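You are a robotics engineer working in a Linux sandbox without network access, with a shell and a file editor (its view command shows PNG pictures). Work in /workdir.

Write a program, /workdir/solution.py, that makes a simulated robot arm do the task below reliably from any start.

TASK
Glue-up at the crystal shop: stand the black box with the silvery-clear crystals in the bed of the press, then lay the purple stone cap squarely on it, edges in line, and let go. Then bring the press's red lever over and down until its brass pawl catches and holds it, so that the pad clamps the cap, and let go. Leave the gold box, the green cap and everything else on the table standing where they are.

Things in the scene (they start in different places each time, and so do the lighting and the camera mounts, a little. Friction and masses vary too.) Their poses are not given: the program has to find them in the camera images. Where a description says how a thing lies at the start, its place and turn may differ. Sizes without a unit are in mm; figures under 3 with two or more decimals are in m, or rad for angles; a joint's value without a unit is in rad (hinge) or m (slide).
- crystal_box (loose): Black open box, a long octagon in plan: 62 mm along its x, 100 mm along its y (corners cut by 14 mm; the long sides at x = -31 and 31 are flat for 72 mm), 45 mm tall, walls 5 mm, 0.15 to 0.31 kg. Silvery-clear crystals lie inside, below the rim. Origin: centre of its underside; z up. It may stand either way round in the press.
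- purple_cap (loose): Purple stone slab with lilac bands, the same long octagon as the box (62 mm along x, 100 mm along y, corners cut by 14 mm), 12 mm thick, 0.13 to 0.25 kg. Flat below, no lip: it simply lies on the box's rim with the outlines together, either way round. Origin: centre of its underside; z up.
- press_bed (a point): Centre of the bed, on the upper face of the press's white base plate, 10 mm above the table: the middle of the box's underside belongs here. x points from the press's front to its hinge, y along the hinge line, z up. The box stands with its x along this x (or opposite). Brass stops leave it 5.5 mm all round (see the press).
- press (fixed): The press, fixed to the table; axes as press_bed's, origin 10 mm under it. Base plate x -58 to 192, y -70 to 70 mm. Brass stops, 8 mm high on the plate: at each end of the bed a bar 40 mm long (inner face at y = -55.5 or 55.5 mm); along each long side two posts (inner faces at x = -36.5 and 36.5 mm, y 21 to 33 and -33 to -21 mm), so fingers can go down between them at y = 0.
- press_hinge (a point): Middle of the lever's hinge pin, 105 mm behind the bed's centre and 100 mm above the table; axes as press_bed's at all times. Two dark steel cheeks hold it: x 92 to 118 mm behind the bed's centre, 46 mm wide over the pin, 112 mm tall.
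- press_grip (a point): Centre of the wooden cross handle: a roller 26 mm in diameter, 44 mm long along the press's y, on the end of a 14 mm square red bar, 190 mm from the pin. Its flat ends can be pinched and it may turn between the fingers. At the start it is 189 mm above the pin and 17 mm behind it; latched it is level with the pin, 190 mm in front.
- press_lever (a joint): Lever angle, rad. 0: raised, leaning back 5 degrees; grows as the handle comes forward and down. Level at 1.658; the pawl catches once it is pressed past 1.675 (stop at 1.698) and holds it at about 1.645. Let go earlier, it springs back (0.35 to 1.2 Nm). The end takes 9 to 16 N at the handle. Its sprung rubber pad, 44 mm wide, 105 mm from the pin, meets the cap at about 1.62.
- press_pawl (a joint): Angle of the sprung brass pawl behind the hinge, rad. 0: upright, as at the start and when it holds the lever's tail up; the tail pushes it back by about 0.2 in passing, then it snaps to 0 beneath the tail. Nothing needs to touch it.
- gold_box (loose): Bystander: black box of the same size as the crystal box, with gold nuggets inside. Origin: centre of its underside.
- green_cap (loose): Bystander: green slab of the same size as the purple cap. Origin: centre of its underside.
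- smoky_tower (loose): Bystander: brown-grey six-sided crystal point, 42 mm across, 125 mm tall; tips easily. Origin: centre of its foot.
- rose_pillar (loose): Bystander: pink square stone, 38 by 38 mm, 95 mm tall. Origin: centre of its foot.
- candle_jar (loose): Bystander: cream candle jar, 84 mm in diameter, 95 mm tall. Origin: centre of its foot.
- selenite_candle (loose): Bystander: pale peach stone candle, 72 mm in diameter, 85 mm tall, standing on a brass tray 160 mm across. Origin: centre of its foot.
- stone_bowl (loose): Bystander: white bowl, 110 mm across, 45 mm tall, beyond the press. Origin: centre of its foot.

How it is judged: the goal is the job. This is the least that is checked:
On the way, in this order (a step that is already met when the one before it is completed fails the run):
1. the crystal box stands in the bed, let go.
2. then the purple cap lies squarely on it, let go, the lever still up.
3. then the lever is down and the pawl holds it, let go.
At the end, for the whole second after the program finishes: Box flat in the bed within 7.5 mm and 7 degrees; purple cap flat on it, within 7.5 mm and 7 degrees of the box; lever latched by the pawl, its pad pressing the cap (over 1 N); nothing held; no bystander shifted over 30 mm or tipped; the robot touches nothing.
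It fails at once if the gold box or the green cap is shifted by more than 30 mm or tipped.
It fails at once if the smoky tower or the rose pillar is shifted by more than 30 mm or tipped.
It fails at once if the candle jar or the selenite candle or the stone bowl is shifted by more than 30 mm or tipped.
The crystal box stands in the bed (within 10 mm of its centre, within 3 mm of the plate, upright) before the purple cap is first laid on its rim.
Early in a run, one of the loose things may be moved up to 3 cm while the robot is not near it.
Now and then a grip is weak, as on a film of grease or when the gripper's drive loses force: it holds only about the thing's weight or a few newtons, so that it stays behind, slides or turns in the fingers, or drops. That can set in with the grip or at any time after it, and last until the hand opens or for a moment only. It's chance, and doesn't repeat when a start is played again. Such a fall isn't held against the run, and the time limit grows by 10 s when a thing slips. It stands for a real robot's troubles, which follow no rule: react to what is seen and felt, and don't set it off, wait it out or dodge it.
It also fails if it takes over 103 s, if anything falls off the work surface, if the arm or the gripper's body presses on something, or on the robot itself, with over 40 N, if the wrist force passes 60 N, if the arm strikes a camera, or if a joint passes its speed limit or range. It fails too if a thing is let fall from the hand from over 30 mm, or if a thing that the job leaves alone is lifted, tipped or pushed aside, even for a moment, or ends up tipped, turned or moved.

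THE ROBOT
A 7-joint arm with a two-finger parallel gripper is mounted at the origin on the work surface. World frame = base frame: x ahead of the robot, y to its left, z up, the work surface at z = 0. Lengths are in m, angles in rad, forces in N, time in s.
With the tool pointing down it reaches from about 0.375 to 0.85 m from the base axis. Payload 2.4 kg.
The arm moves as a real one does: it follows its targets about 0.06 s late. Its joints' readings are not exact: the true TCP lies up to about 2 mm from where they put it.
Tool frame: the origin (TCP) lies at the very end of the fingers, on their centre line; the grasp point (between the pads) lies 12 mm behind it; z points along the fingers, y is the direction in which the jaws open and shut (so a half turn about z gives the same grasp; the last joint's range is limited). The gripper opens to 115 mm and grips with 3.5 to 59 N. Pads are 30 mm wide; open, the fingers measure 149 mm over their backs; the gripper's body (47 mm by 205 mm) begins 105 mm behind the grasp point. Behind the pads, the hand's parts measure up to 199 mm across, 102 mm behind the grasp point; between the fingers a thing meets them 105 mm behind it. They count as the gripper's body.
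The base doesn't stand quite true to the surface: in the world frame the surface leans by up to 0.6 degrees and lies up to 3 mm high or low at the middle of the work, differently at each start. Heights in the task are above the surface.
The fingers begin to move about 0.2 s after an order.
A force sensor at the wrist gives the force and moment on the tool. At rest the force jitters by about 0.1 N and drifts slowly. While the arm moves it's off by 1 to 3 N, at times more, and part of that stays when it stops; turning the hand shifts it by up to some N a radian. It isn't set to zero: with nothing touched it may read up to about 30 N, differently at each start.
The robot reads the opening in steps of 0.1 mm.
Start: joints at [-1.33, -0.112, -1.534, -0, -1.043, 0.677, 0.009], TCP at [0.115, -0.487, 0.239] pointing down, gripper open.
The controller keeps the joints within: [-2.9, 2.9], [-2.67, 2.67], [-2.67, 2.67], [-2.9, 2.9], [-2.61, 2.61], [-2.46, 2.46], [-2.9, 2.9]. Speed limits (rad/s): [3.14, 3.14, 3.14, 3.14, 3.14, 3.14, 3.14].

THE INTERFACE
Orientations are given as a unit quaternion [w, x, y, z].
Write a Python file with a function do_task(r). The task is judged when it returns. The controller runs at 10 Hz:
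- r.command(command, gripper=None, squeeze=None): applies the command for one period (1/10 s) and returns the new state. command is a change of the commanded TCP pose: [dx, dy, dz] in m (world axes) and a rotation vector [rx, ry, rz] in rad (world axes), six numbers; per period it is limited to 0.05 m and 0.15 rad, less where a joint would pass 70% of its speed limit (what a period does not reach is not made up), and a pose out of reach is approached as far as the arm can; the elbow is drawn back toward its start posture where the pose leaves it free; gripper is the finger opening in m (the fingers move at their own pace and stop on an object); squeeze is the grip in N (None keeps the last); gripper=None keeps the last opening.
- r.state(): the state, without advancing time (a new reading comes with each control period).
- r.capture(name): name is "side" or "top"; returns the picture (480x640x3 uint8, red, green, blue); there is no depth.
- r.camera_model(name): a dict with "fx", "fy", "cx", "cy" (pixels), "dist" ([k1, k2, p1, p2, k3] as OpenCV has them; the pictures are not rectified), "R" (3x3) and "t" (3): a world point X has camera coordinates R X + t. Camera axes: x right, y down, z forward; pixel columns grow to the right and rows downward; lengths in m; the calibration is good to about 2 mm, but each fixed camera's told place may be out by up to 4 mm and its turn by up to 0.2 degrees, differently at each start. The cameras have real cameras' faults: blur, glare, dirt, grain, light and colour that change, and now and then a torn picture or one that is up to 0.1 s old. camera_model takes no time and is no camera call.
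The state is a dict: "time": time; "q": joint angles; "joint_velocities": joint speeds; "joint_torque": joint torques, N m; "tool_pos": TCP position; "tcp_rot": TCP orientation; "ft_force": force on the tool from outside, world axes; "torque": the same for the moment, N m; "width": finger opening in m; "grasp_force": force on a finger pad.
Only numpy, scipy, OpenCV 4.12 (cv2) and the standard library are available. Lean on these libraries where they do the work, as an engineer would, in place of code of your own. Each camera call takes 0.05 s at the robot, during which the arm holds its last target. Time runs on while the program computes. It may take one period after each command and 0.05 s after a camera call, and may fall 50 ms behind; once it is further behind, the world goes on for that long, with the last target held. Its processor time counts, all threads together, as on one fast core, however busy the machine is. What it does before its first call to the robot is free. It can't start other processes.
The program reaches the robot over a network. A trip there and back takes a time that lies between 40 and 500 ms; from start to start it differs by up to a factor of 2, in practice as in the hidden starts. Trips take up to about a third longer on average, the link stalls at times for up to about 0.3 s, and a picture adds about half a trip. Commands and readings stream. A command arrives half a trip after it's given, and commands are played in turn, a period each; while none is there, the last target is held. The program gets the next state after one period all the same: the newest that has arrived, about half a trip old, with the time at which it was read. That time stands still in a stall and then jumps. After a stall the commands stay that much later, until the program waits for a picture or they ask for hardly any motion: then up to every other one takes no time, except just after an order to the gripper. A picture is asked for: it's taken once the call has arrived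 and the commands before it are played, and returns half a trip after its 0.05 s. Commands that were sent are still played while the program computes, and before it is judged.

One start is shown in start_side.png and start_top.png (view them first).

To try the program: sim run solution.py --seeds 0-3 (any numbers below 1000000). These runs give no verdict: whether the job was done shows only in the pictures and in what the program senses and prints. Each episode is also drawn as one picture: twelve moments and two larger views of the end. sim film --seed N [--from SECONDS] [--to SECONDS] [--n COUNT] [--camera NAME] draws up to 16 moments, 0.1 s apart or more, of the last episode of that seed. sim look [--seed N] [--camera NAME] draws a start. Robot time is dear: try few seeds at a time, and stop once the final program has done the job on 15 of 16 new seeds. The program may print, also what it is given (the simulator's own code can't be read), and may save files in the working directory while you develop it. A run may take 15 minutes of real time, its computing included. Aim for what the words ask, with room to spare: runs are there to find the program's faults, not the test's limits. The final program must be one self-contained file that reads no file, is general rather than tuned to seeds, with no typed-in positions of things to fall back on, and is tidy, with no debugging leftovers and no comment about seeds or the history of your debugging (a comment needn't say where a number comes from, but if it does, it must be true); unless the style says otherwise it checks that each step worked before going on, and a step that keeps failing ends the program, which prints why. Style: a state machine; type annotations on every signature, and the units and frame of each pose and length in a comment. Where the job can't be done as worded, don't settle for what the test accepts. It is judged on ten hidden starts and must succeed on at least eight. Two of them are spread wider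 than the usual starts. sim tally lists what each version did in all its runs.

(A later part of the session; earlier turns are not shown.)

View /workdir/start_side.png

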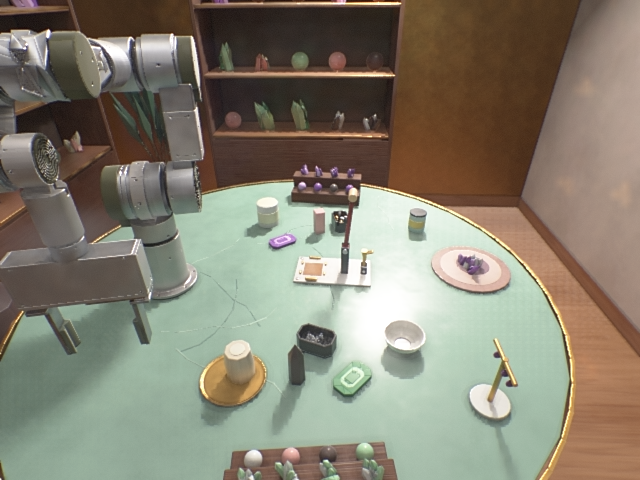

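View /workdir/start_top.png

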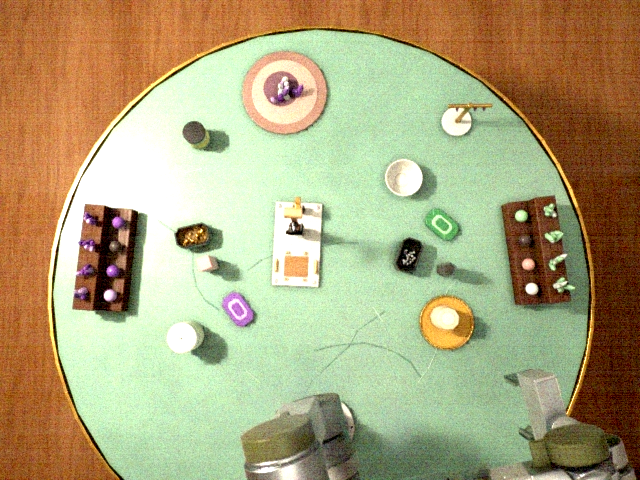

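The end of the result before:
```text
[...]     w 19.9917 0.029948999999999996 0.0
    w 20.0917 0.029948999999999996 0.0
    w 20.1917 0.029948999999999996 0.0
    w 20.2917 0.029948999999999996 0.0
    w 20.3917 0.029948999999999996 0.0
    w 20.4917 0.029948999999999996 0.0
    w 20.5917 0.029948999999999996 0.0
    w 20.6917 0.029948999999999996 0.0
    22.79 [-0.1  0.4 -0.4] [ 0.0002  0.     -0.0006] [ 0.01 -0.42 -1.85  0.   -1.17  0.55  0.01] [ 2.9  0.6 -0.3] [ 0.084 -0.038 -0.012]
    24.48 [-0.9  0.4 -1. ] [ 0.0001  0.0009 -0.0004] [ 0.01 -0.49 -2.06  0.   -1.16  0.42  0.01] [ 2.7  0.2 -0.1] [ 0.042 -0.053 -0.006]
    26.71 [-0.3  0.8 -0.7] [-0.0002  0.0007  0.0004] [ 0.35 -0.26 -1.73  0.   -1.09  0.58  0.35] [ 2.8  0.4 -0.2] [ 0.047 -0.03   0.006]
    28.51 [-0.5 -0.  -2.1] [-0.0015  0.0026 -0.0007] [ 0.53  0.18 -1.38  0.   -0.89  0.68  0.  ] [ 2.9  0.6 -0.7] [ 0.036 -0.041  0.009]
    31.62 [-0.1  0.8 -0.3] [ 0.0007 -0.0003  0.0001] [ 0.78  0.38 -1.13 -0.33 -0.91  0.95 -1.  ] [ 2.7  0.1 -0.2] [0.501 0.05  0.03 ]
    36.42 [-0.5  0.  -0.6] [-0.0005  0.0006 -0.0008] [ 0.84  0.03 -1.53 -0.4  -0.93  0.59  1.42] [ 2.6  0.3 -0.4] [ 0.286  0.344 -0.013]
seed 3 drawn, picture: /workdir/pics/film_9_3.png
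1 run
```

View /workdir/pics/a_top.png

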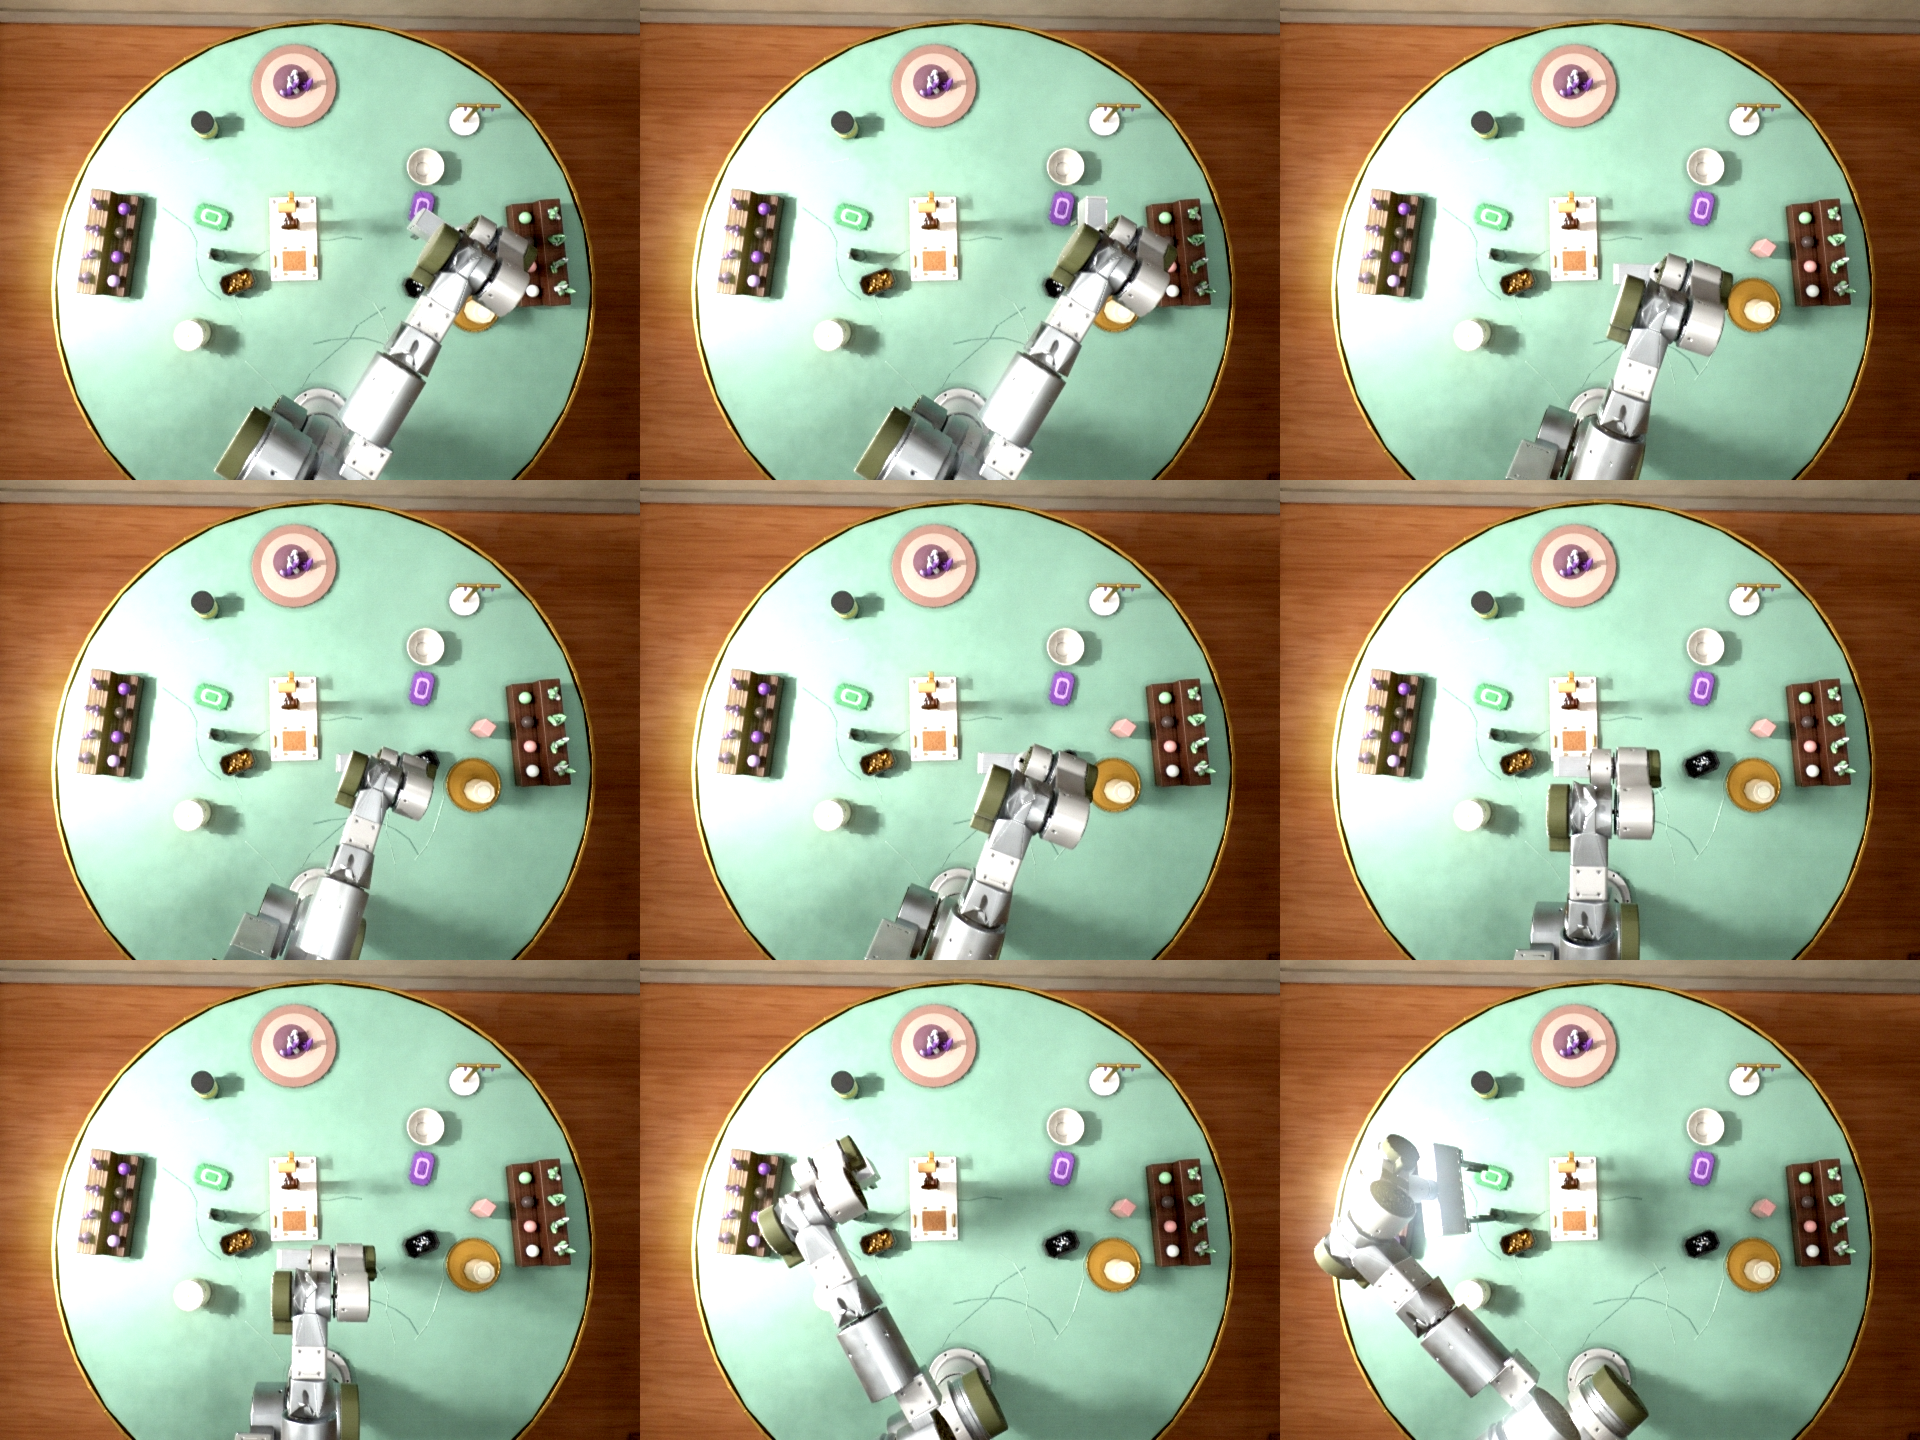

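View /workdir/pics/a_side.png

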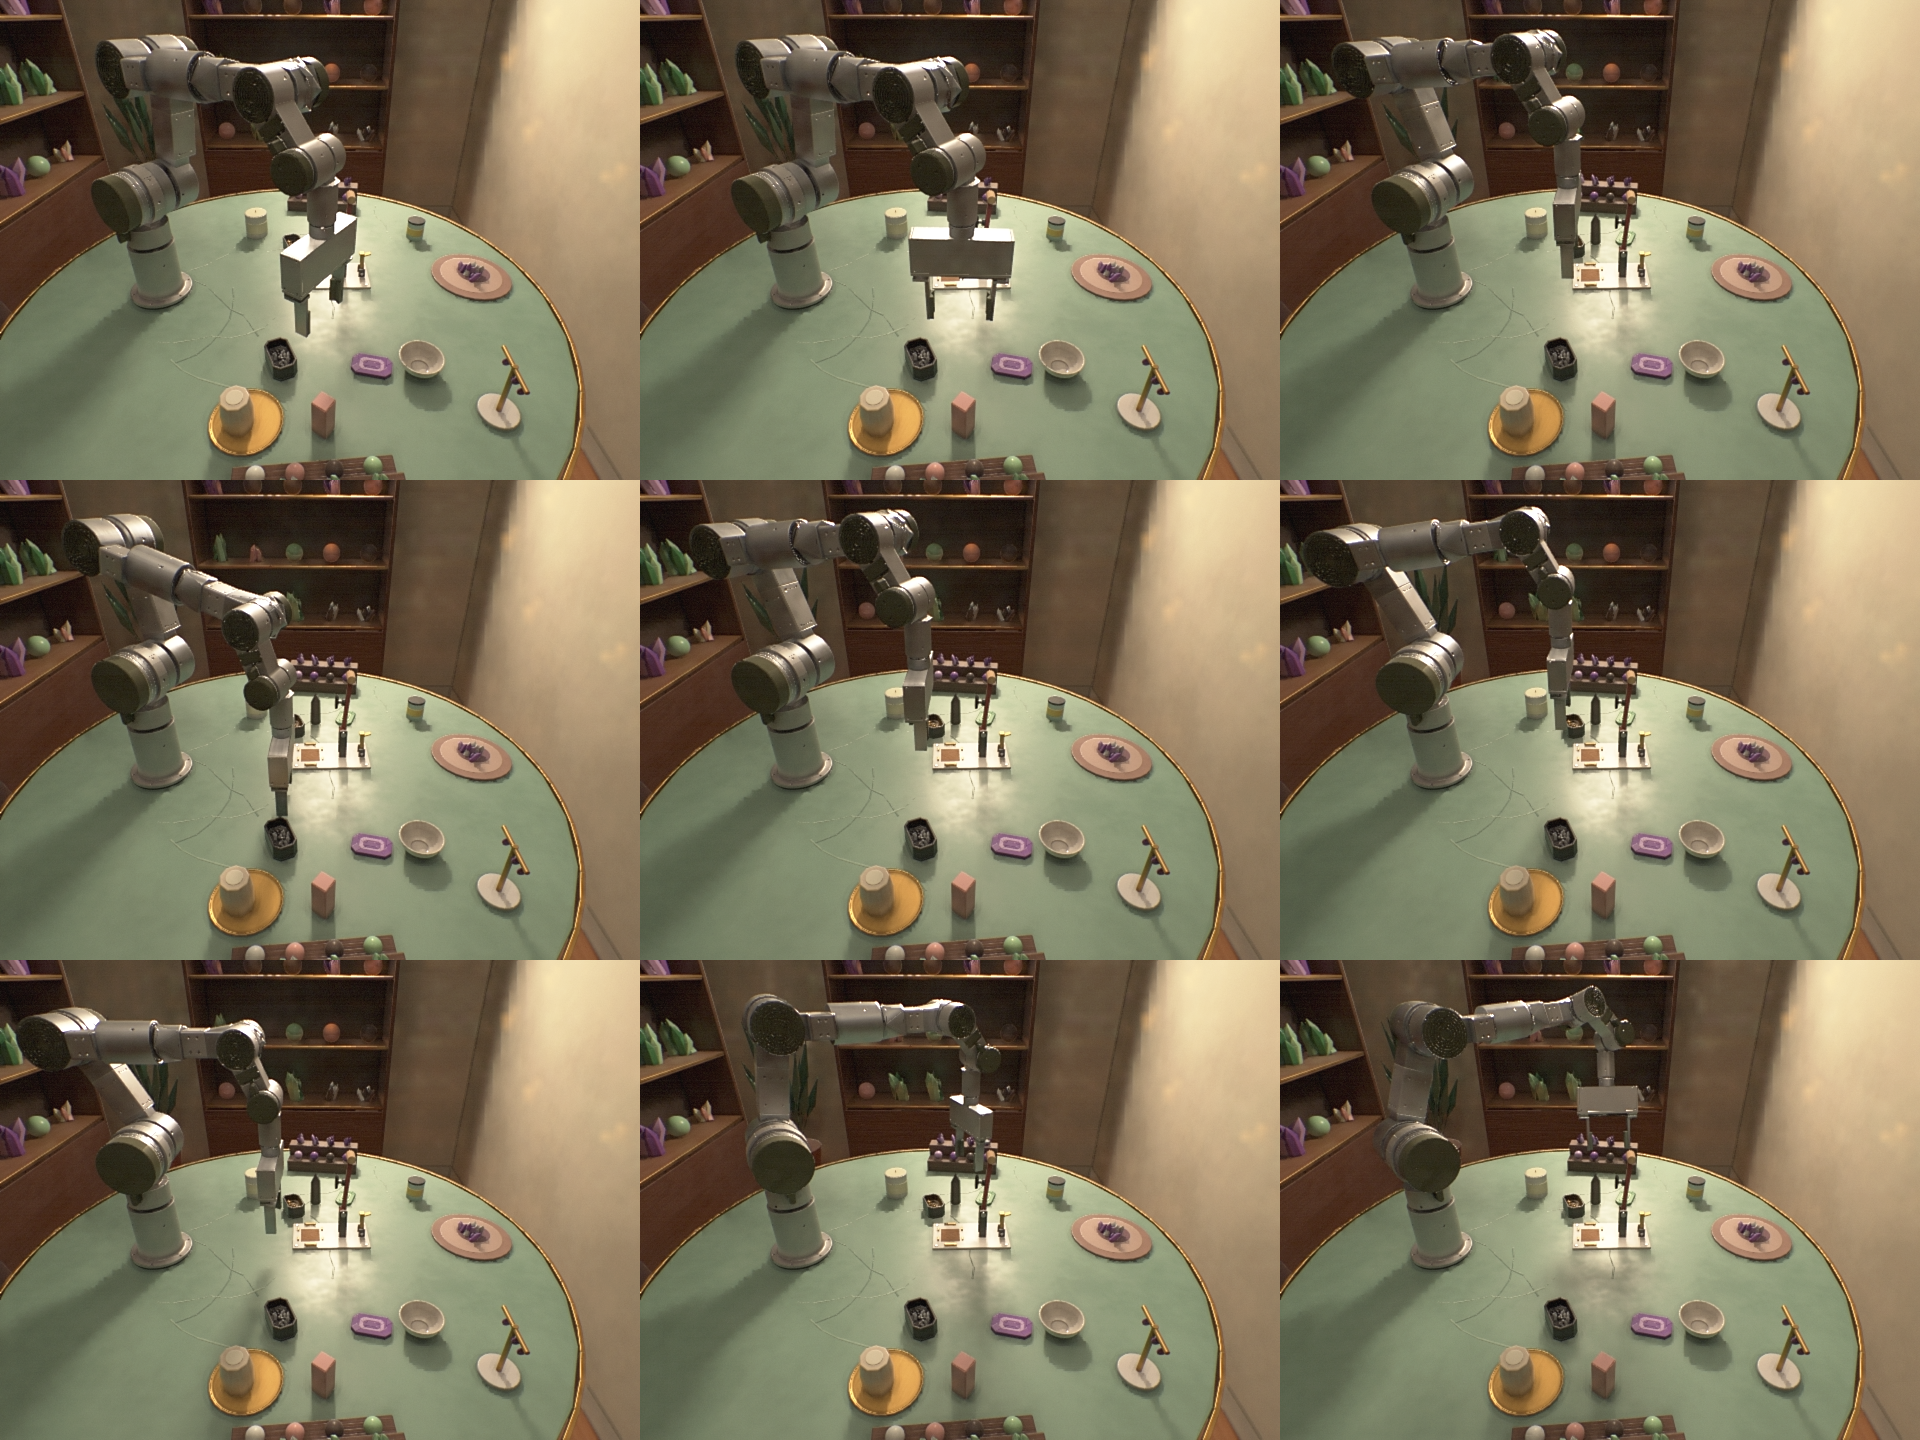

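```bash
cd /workdir; mkdir -p looks; time for s in $(seq 100 131); do f=$(sim look --seed $s --camera top | awk '{print $2}'); mv $f looks/t$s.png; done
python - <<'E'
import pickle,cv2,numpy as np,glob
a=[cv2.imread(f)[120:380,110:530] for f in sorted(glob.glob('looks/t*.png'))]
cv2.imwrite('pics/looks.png',np.vstack([np.hstack(a[i:i+4]) for i in range(0,32,4)]))
d=pickle.load(open('d2/a.pkl','rb'))
cv2.imwrite('pics/hand.png',np.hstack([cv2.resize(d['P'][i]['side'][200:350,240:400,::-1],None,fx=5,fy=5,interpolation=cv2.INTER_CUBIC) for i in (1,2)]))
E
```

View /workdir/pics/looks.png

View /workdir/pics/hand.png

```text

real	3m12.896s
user	0m1.729s
sys	0m0.445s
```

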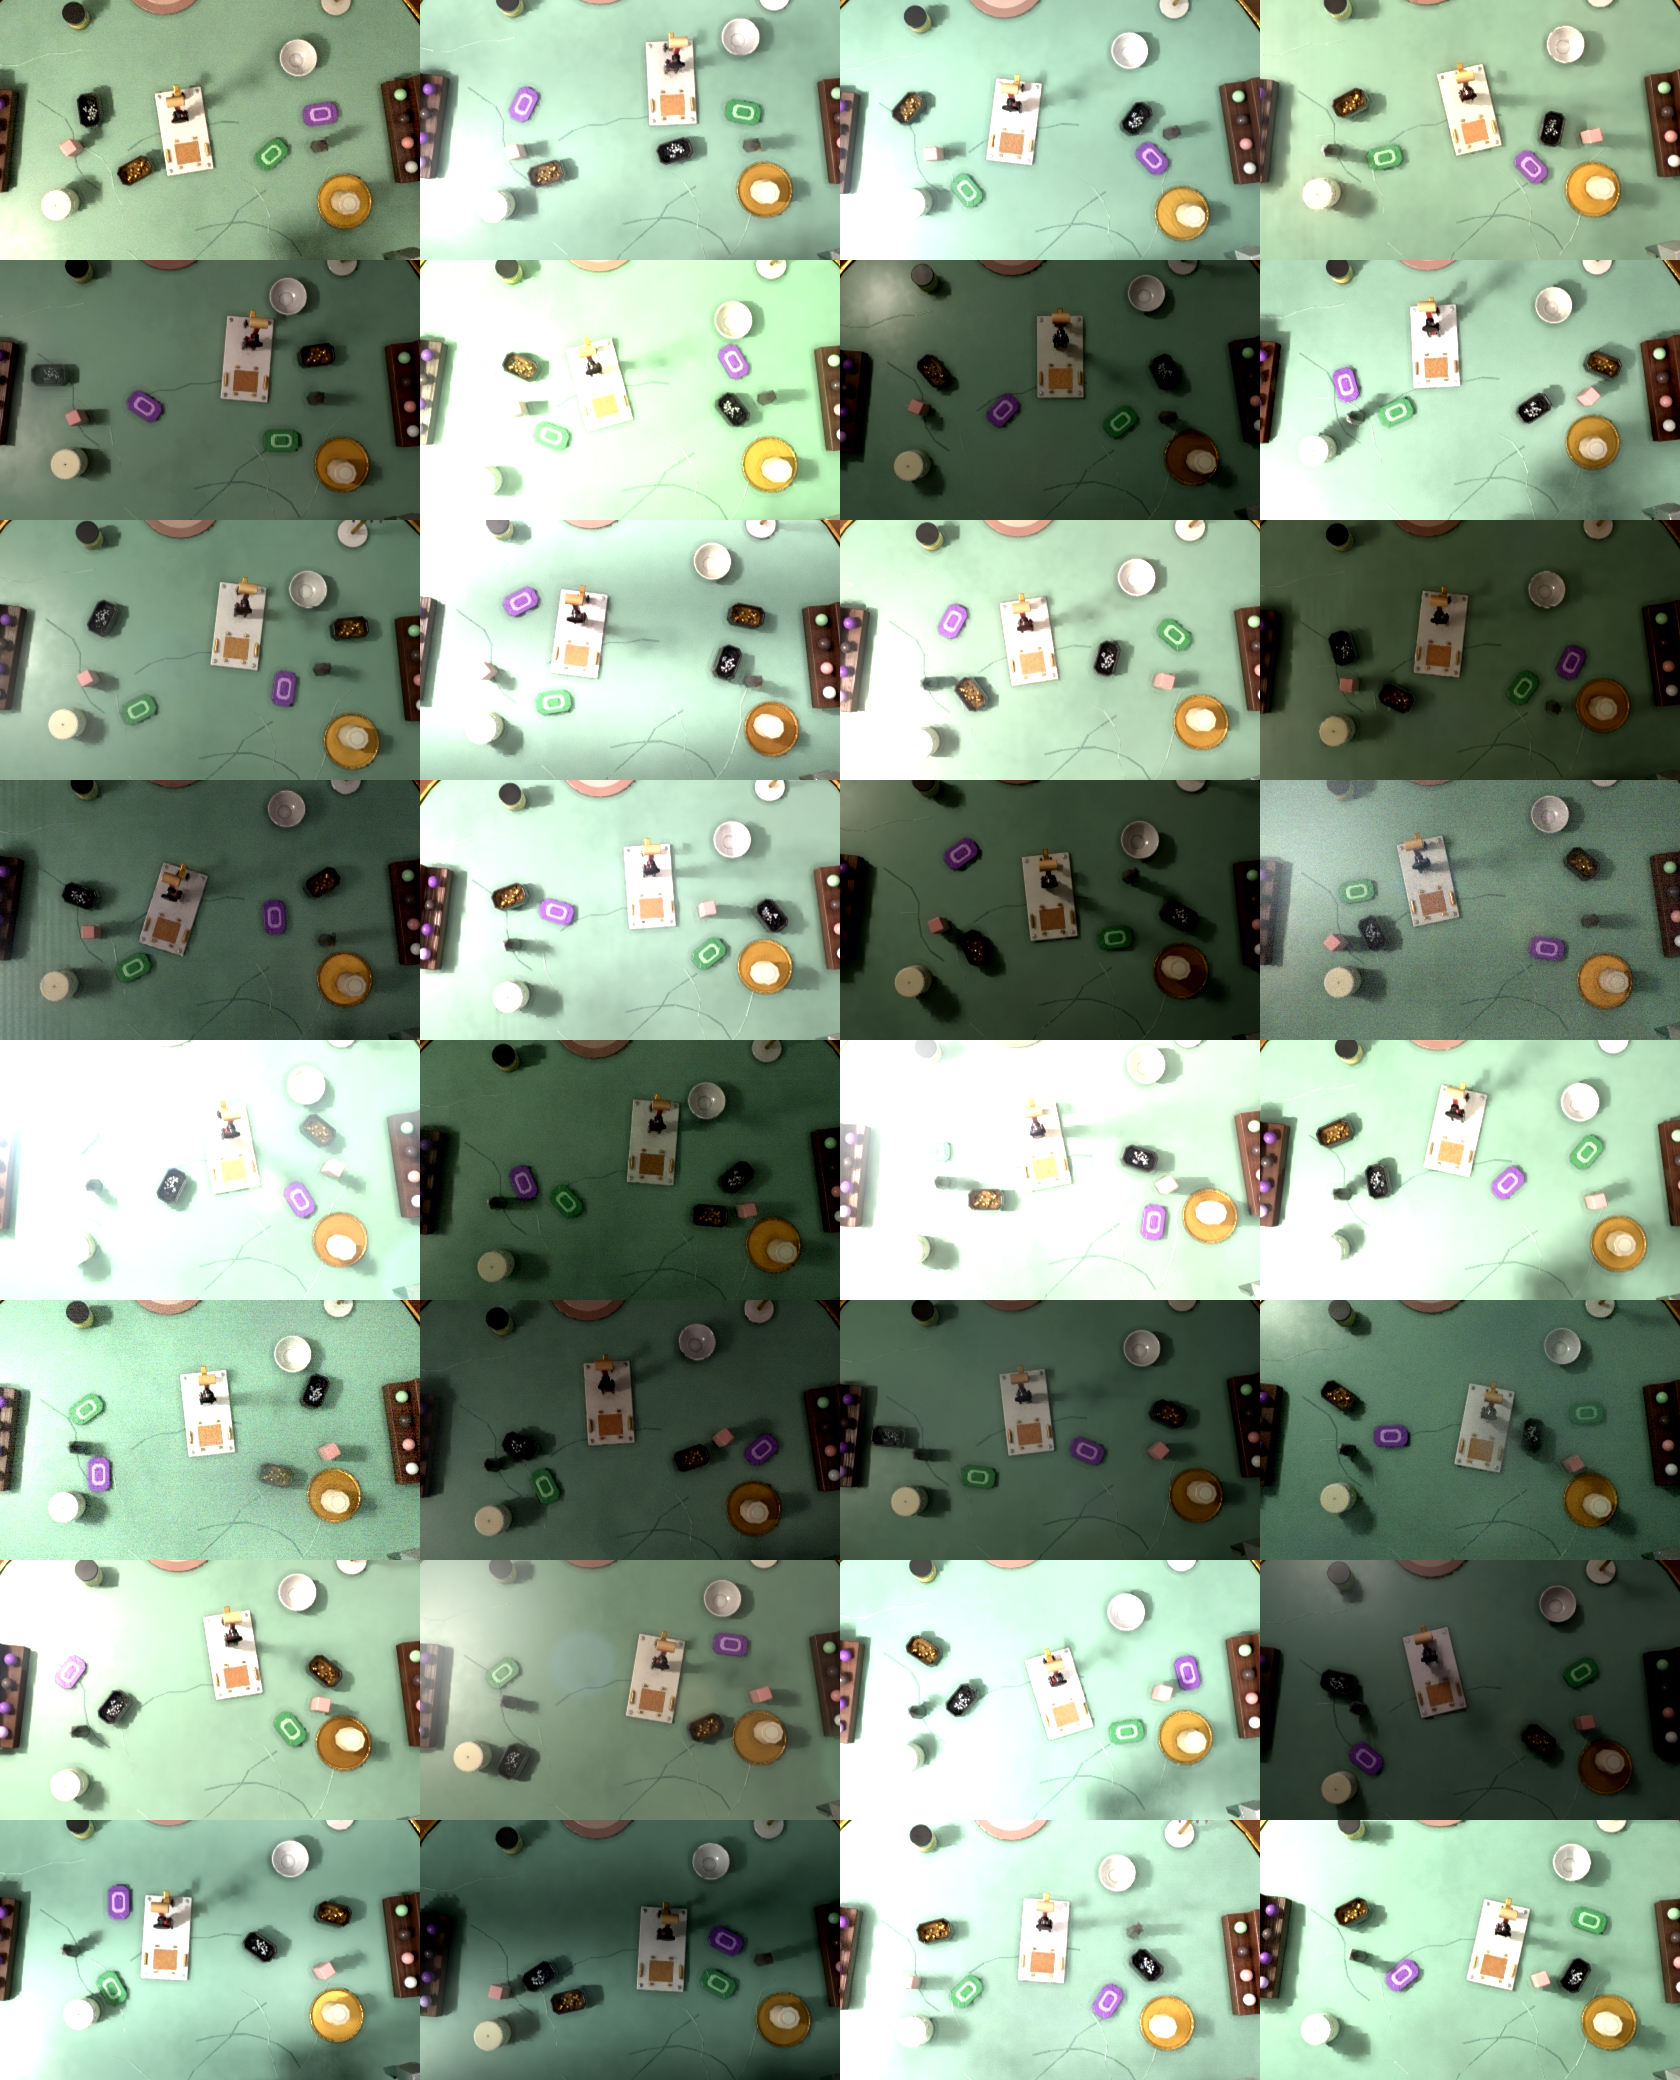

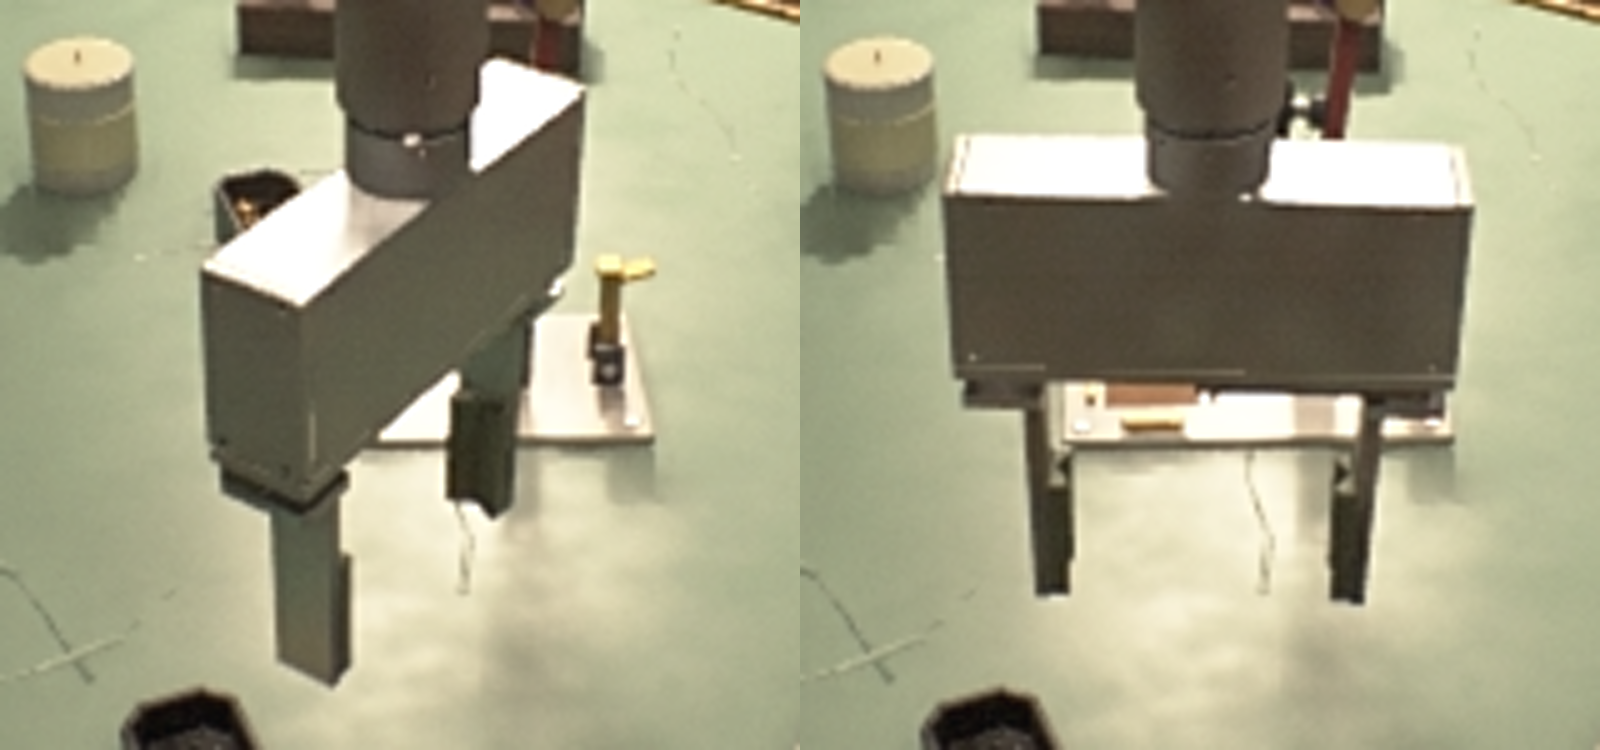

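```bash
cd /workdir; python - <<'E'
import pickle,cv2,numpy as np,glob
fs=sorted(glob.glob('data/p*.pkl'))
d=pickle.load(open(fs[3],'rb'));im=np.mean(d['top'],0).astype(np.uint8)[:,:,::-1]
d=pickle.load(open(fs[4],'rb'));im2=np.mean(d['top'],0).astype(np.uint8)[:,:,::-1]
z=lambda im,x,y,s:cv2.resize(im[y-s:y+s,x-s:x+s],(480,480),interpolation=cv2.INTER_CUBIC)
L=lambda n:cv2.imread(f'looks/t{n}.png')
g=lambda a:(255*np.clip(a/90.,0,1)**.6).astype(np.uint8)
rows=[[z(im,298,250,30),z(im,456,271,30),z(im,213,234,30),z(im2,215,235,30)],
[z(im2,411,262,30),g(z(L(127),187,245,40)),g(z(L(114),450,255,40)),g(z(L(121),208,262,40))],
[z(L(116),343,225,55),z(L(118),318,225,55),z(L(124),180,232,30),z(L(123),382,254,30)]]
cv2.imwrite('pics/z.png',np.vstack([np.hstack(r) for r in rows]))
E
for s in 116 118 105 127; do f=$(sim look --seed $s --camera side | awk '{print $2}'); mv $f looks/s$s.png; done
python -c "
import cv2,numpy as np
a=[cv2.resize(cv2.imread(f'looks/s{s}.png')[150:440,150:540],None,fx=2,fy=2) for s in (116,118,105,127)]
cv2.imwrite('pics/z2.png',np.vstack([np.hstack(a[:2]),np.hstack(a[2:])]))"
```

View /workdir/pics/z.png

View /workdir/pics/z2.png

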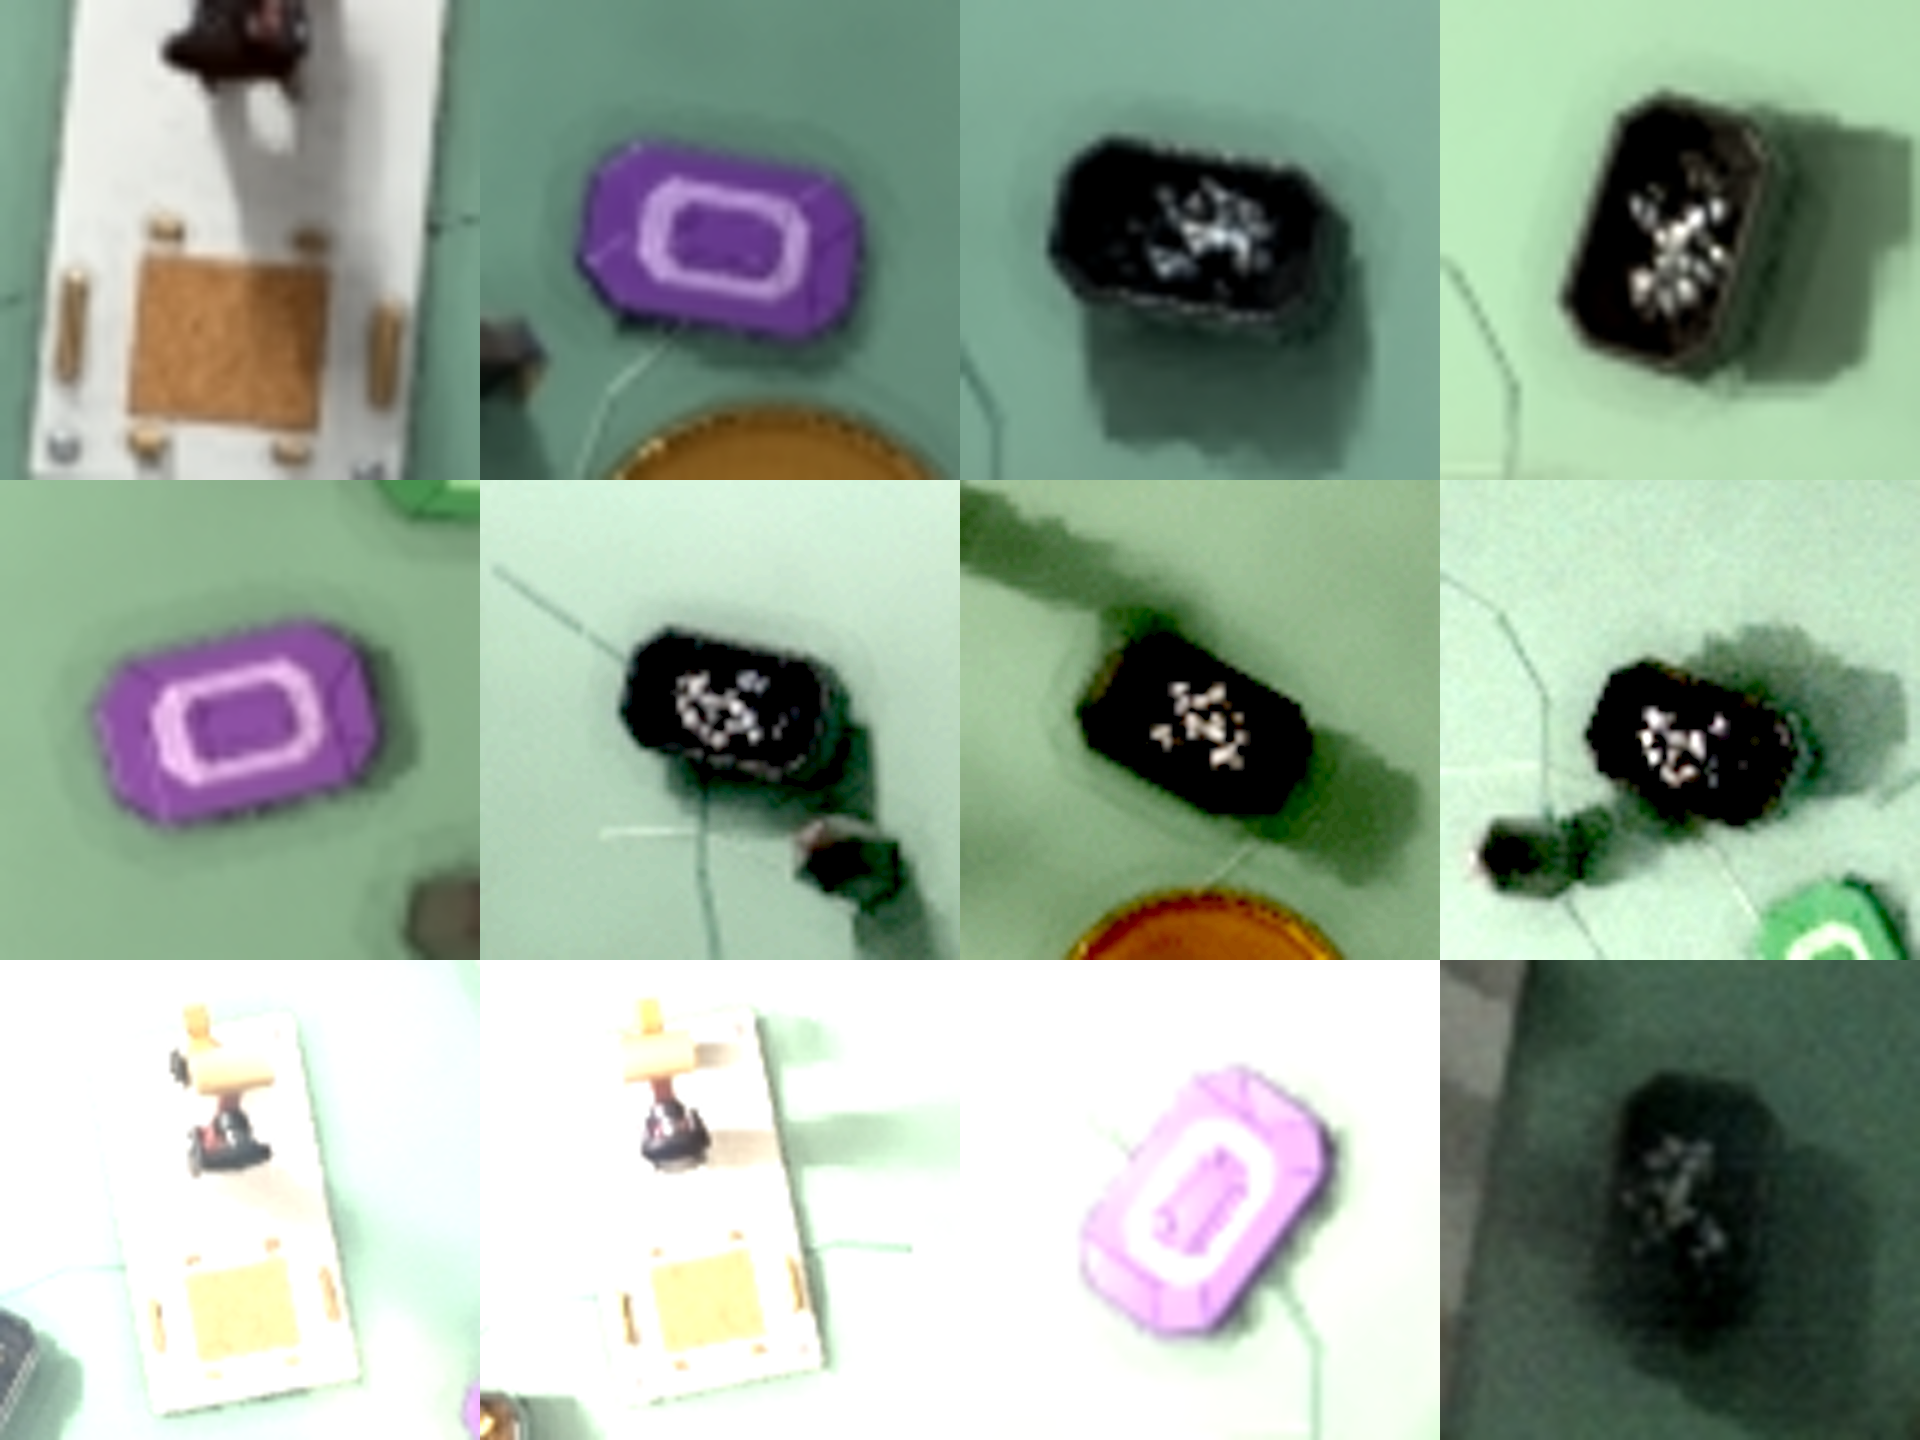

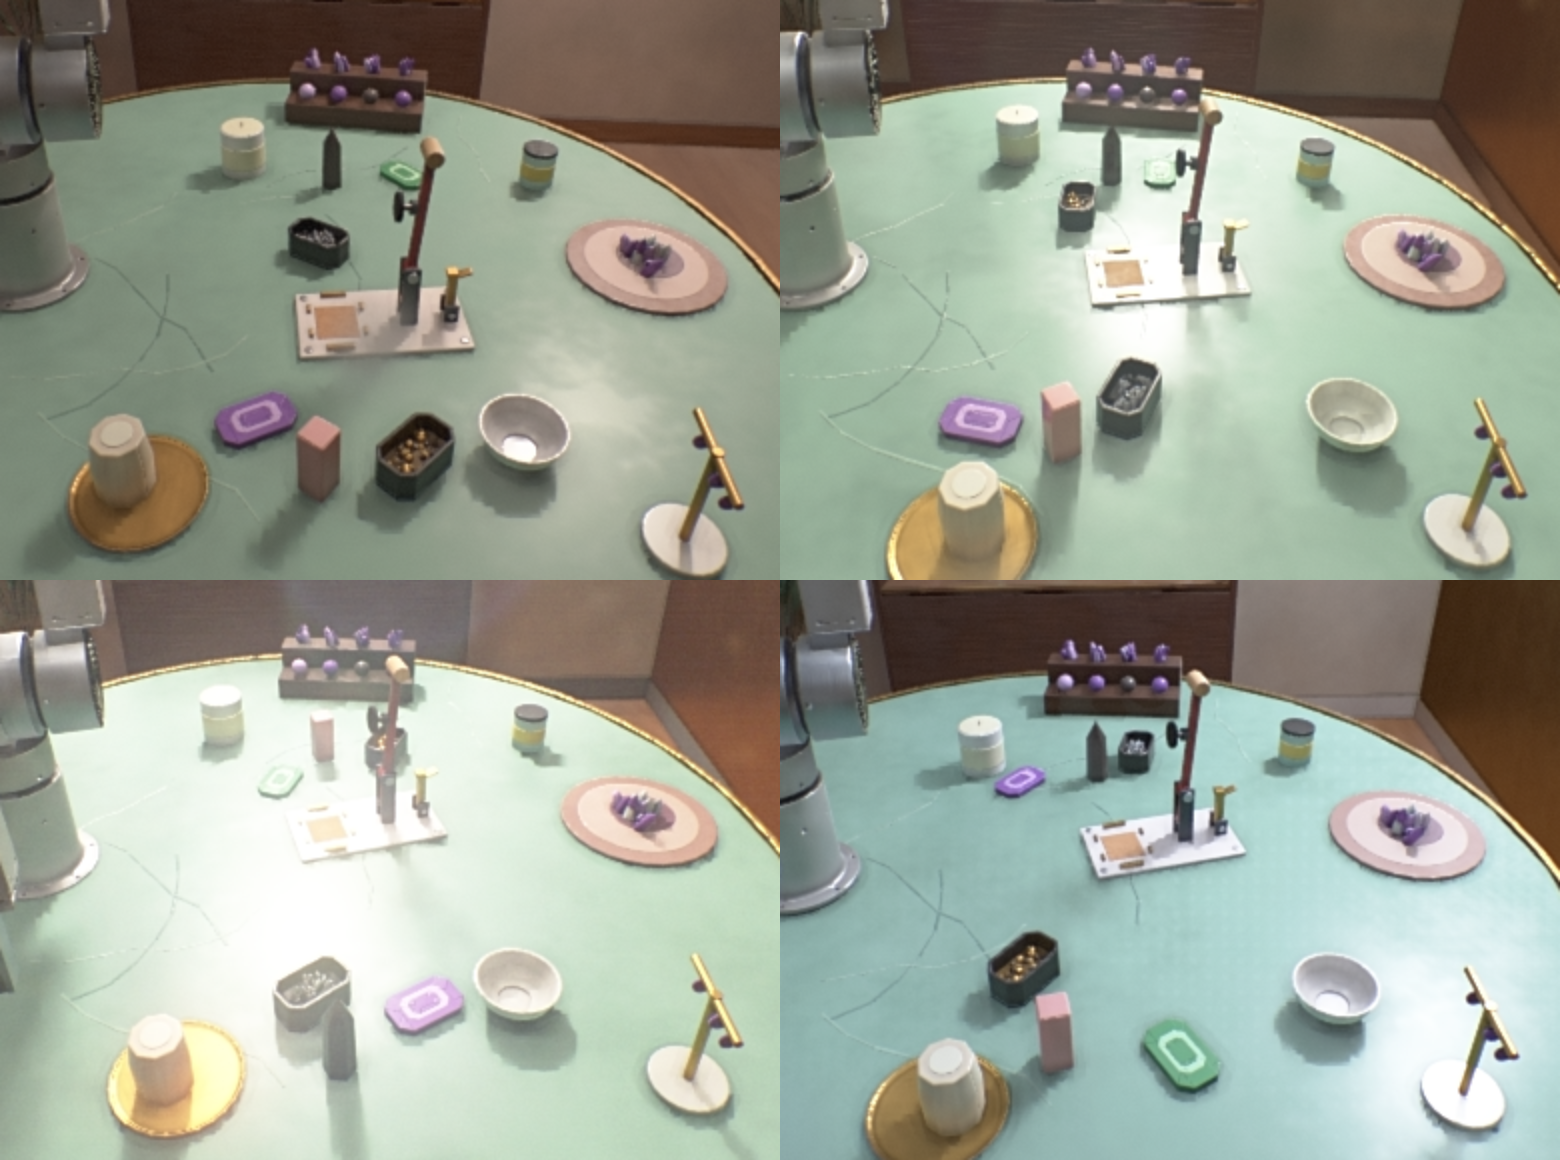

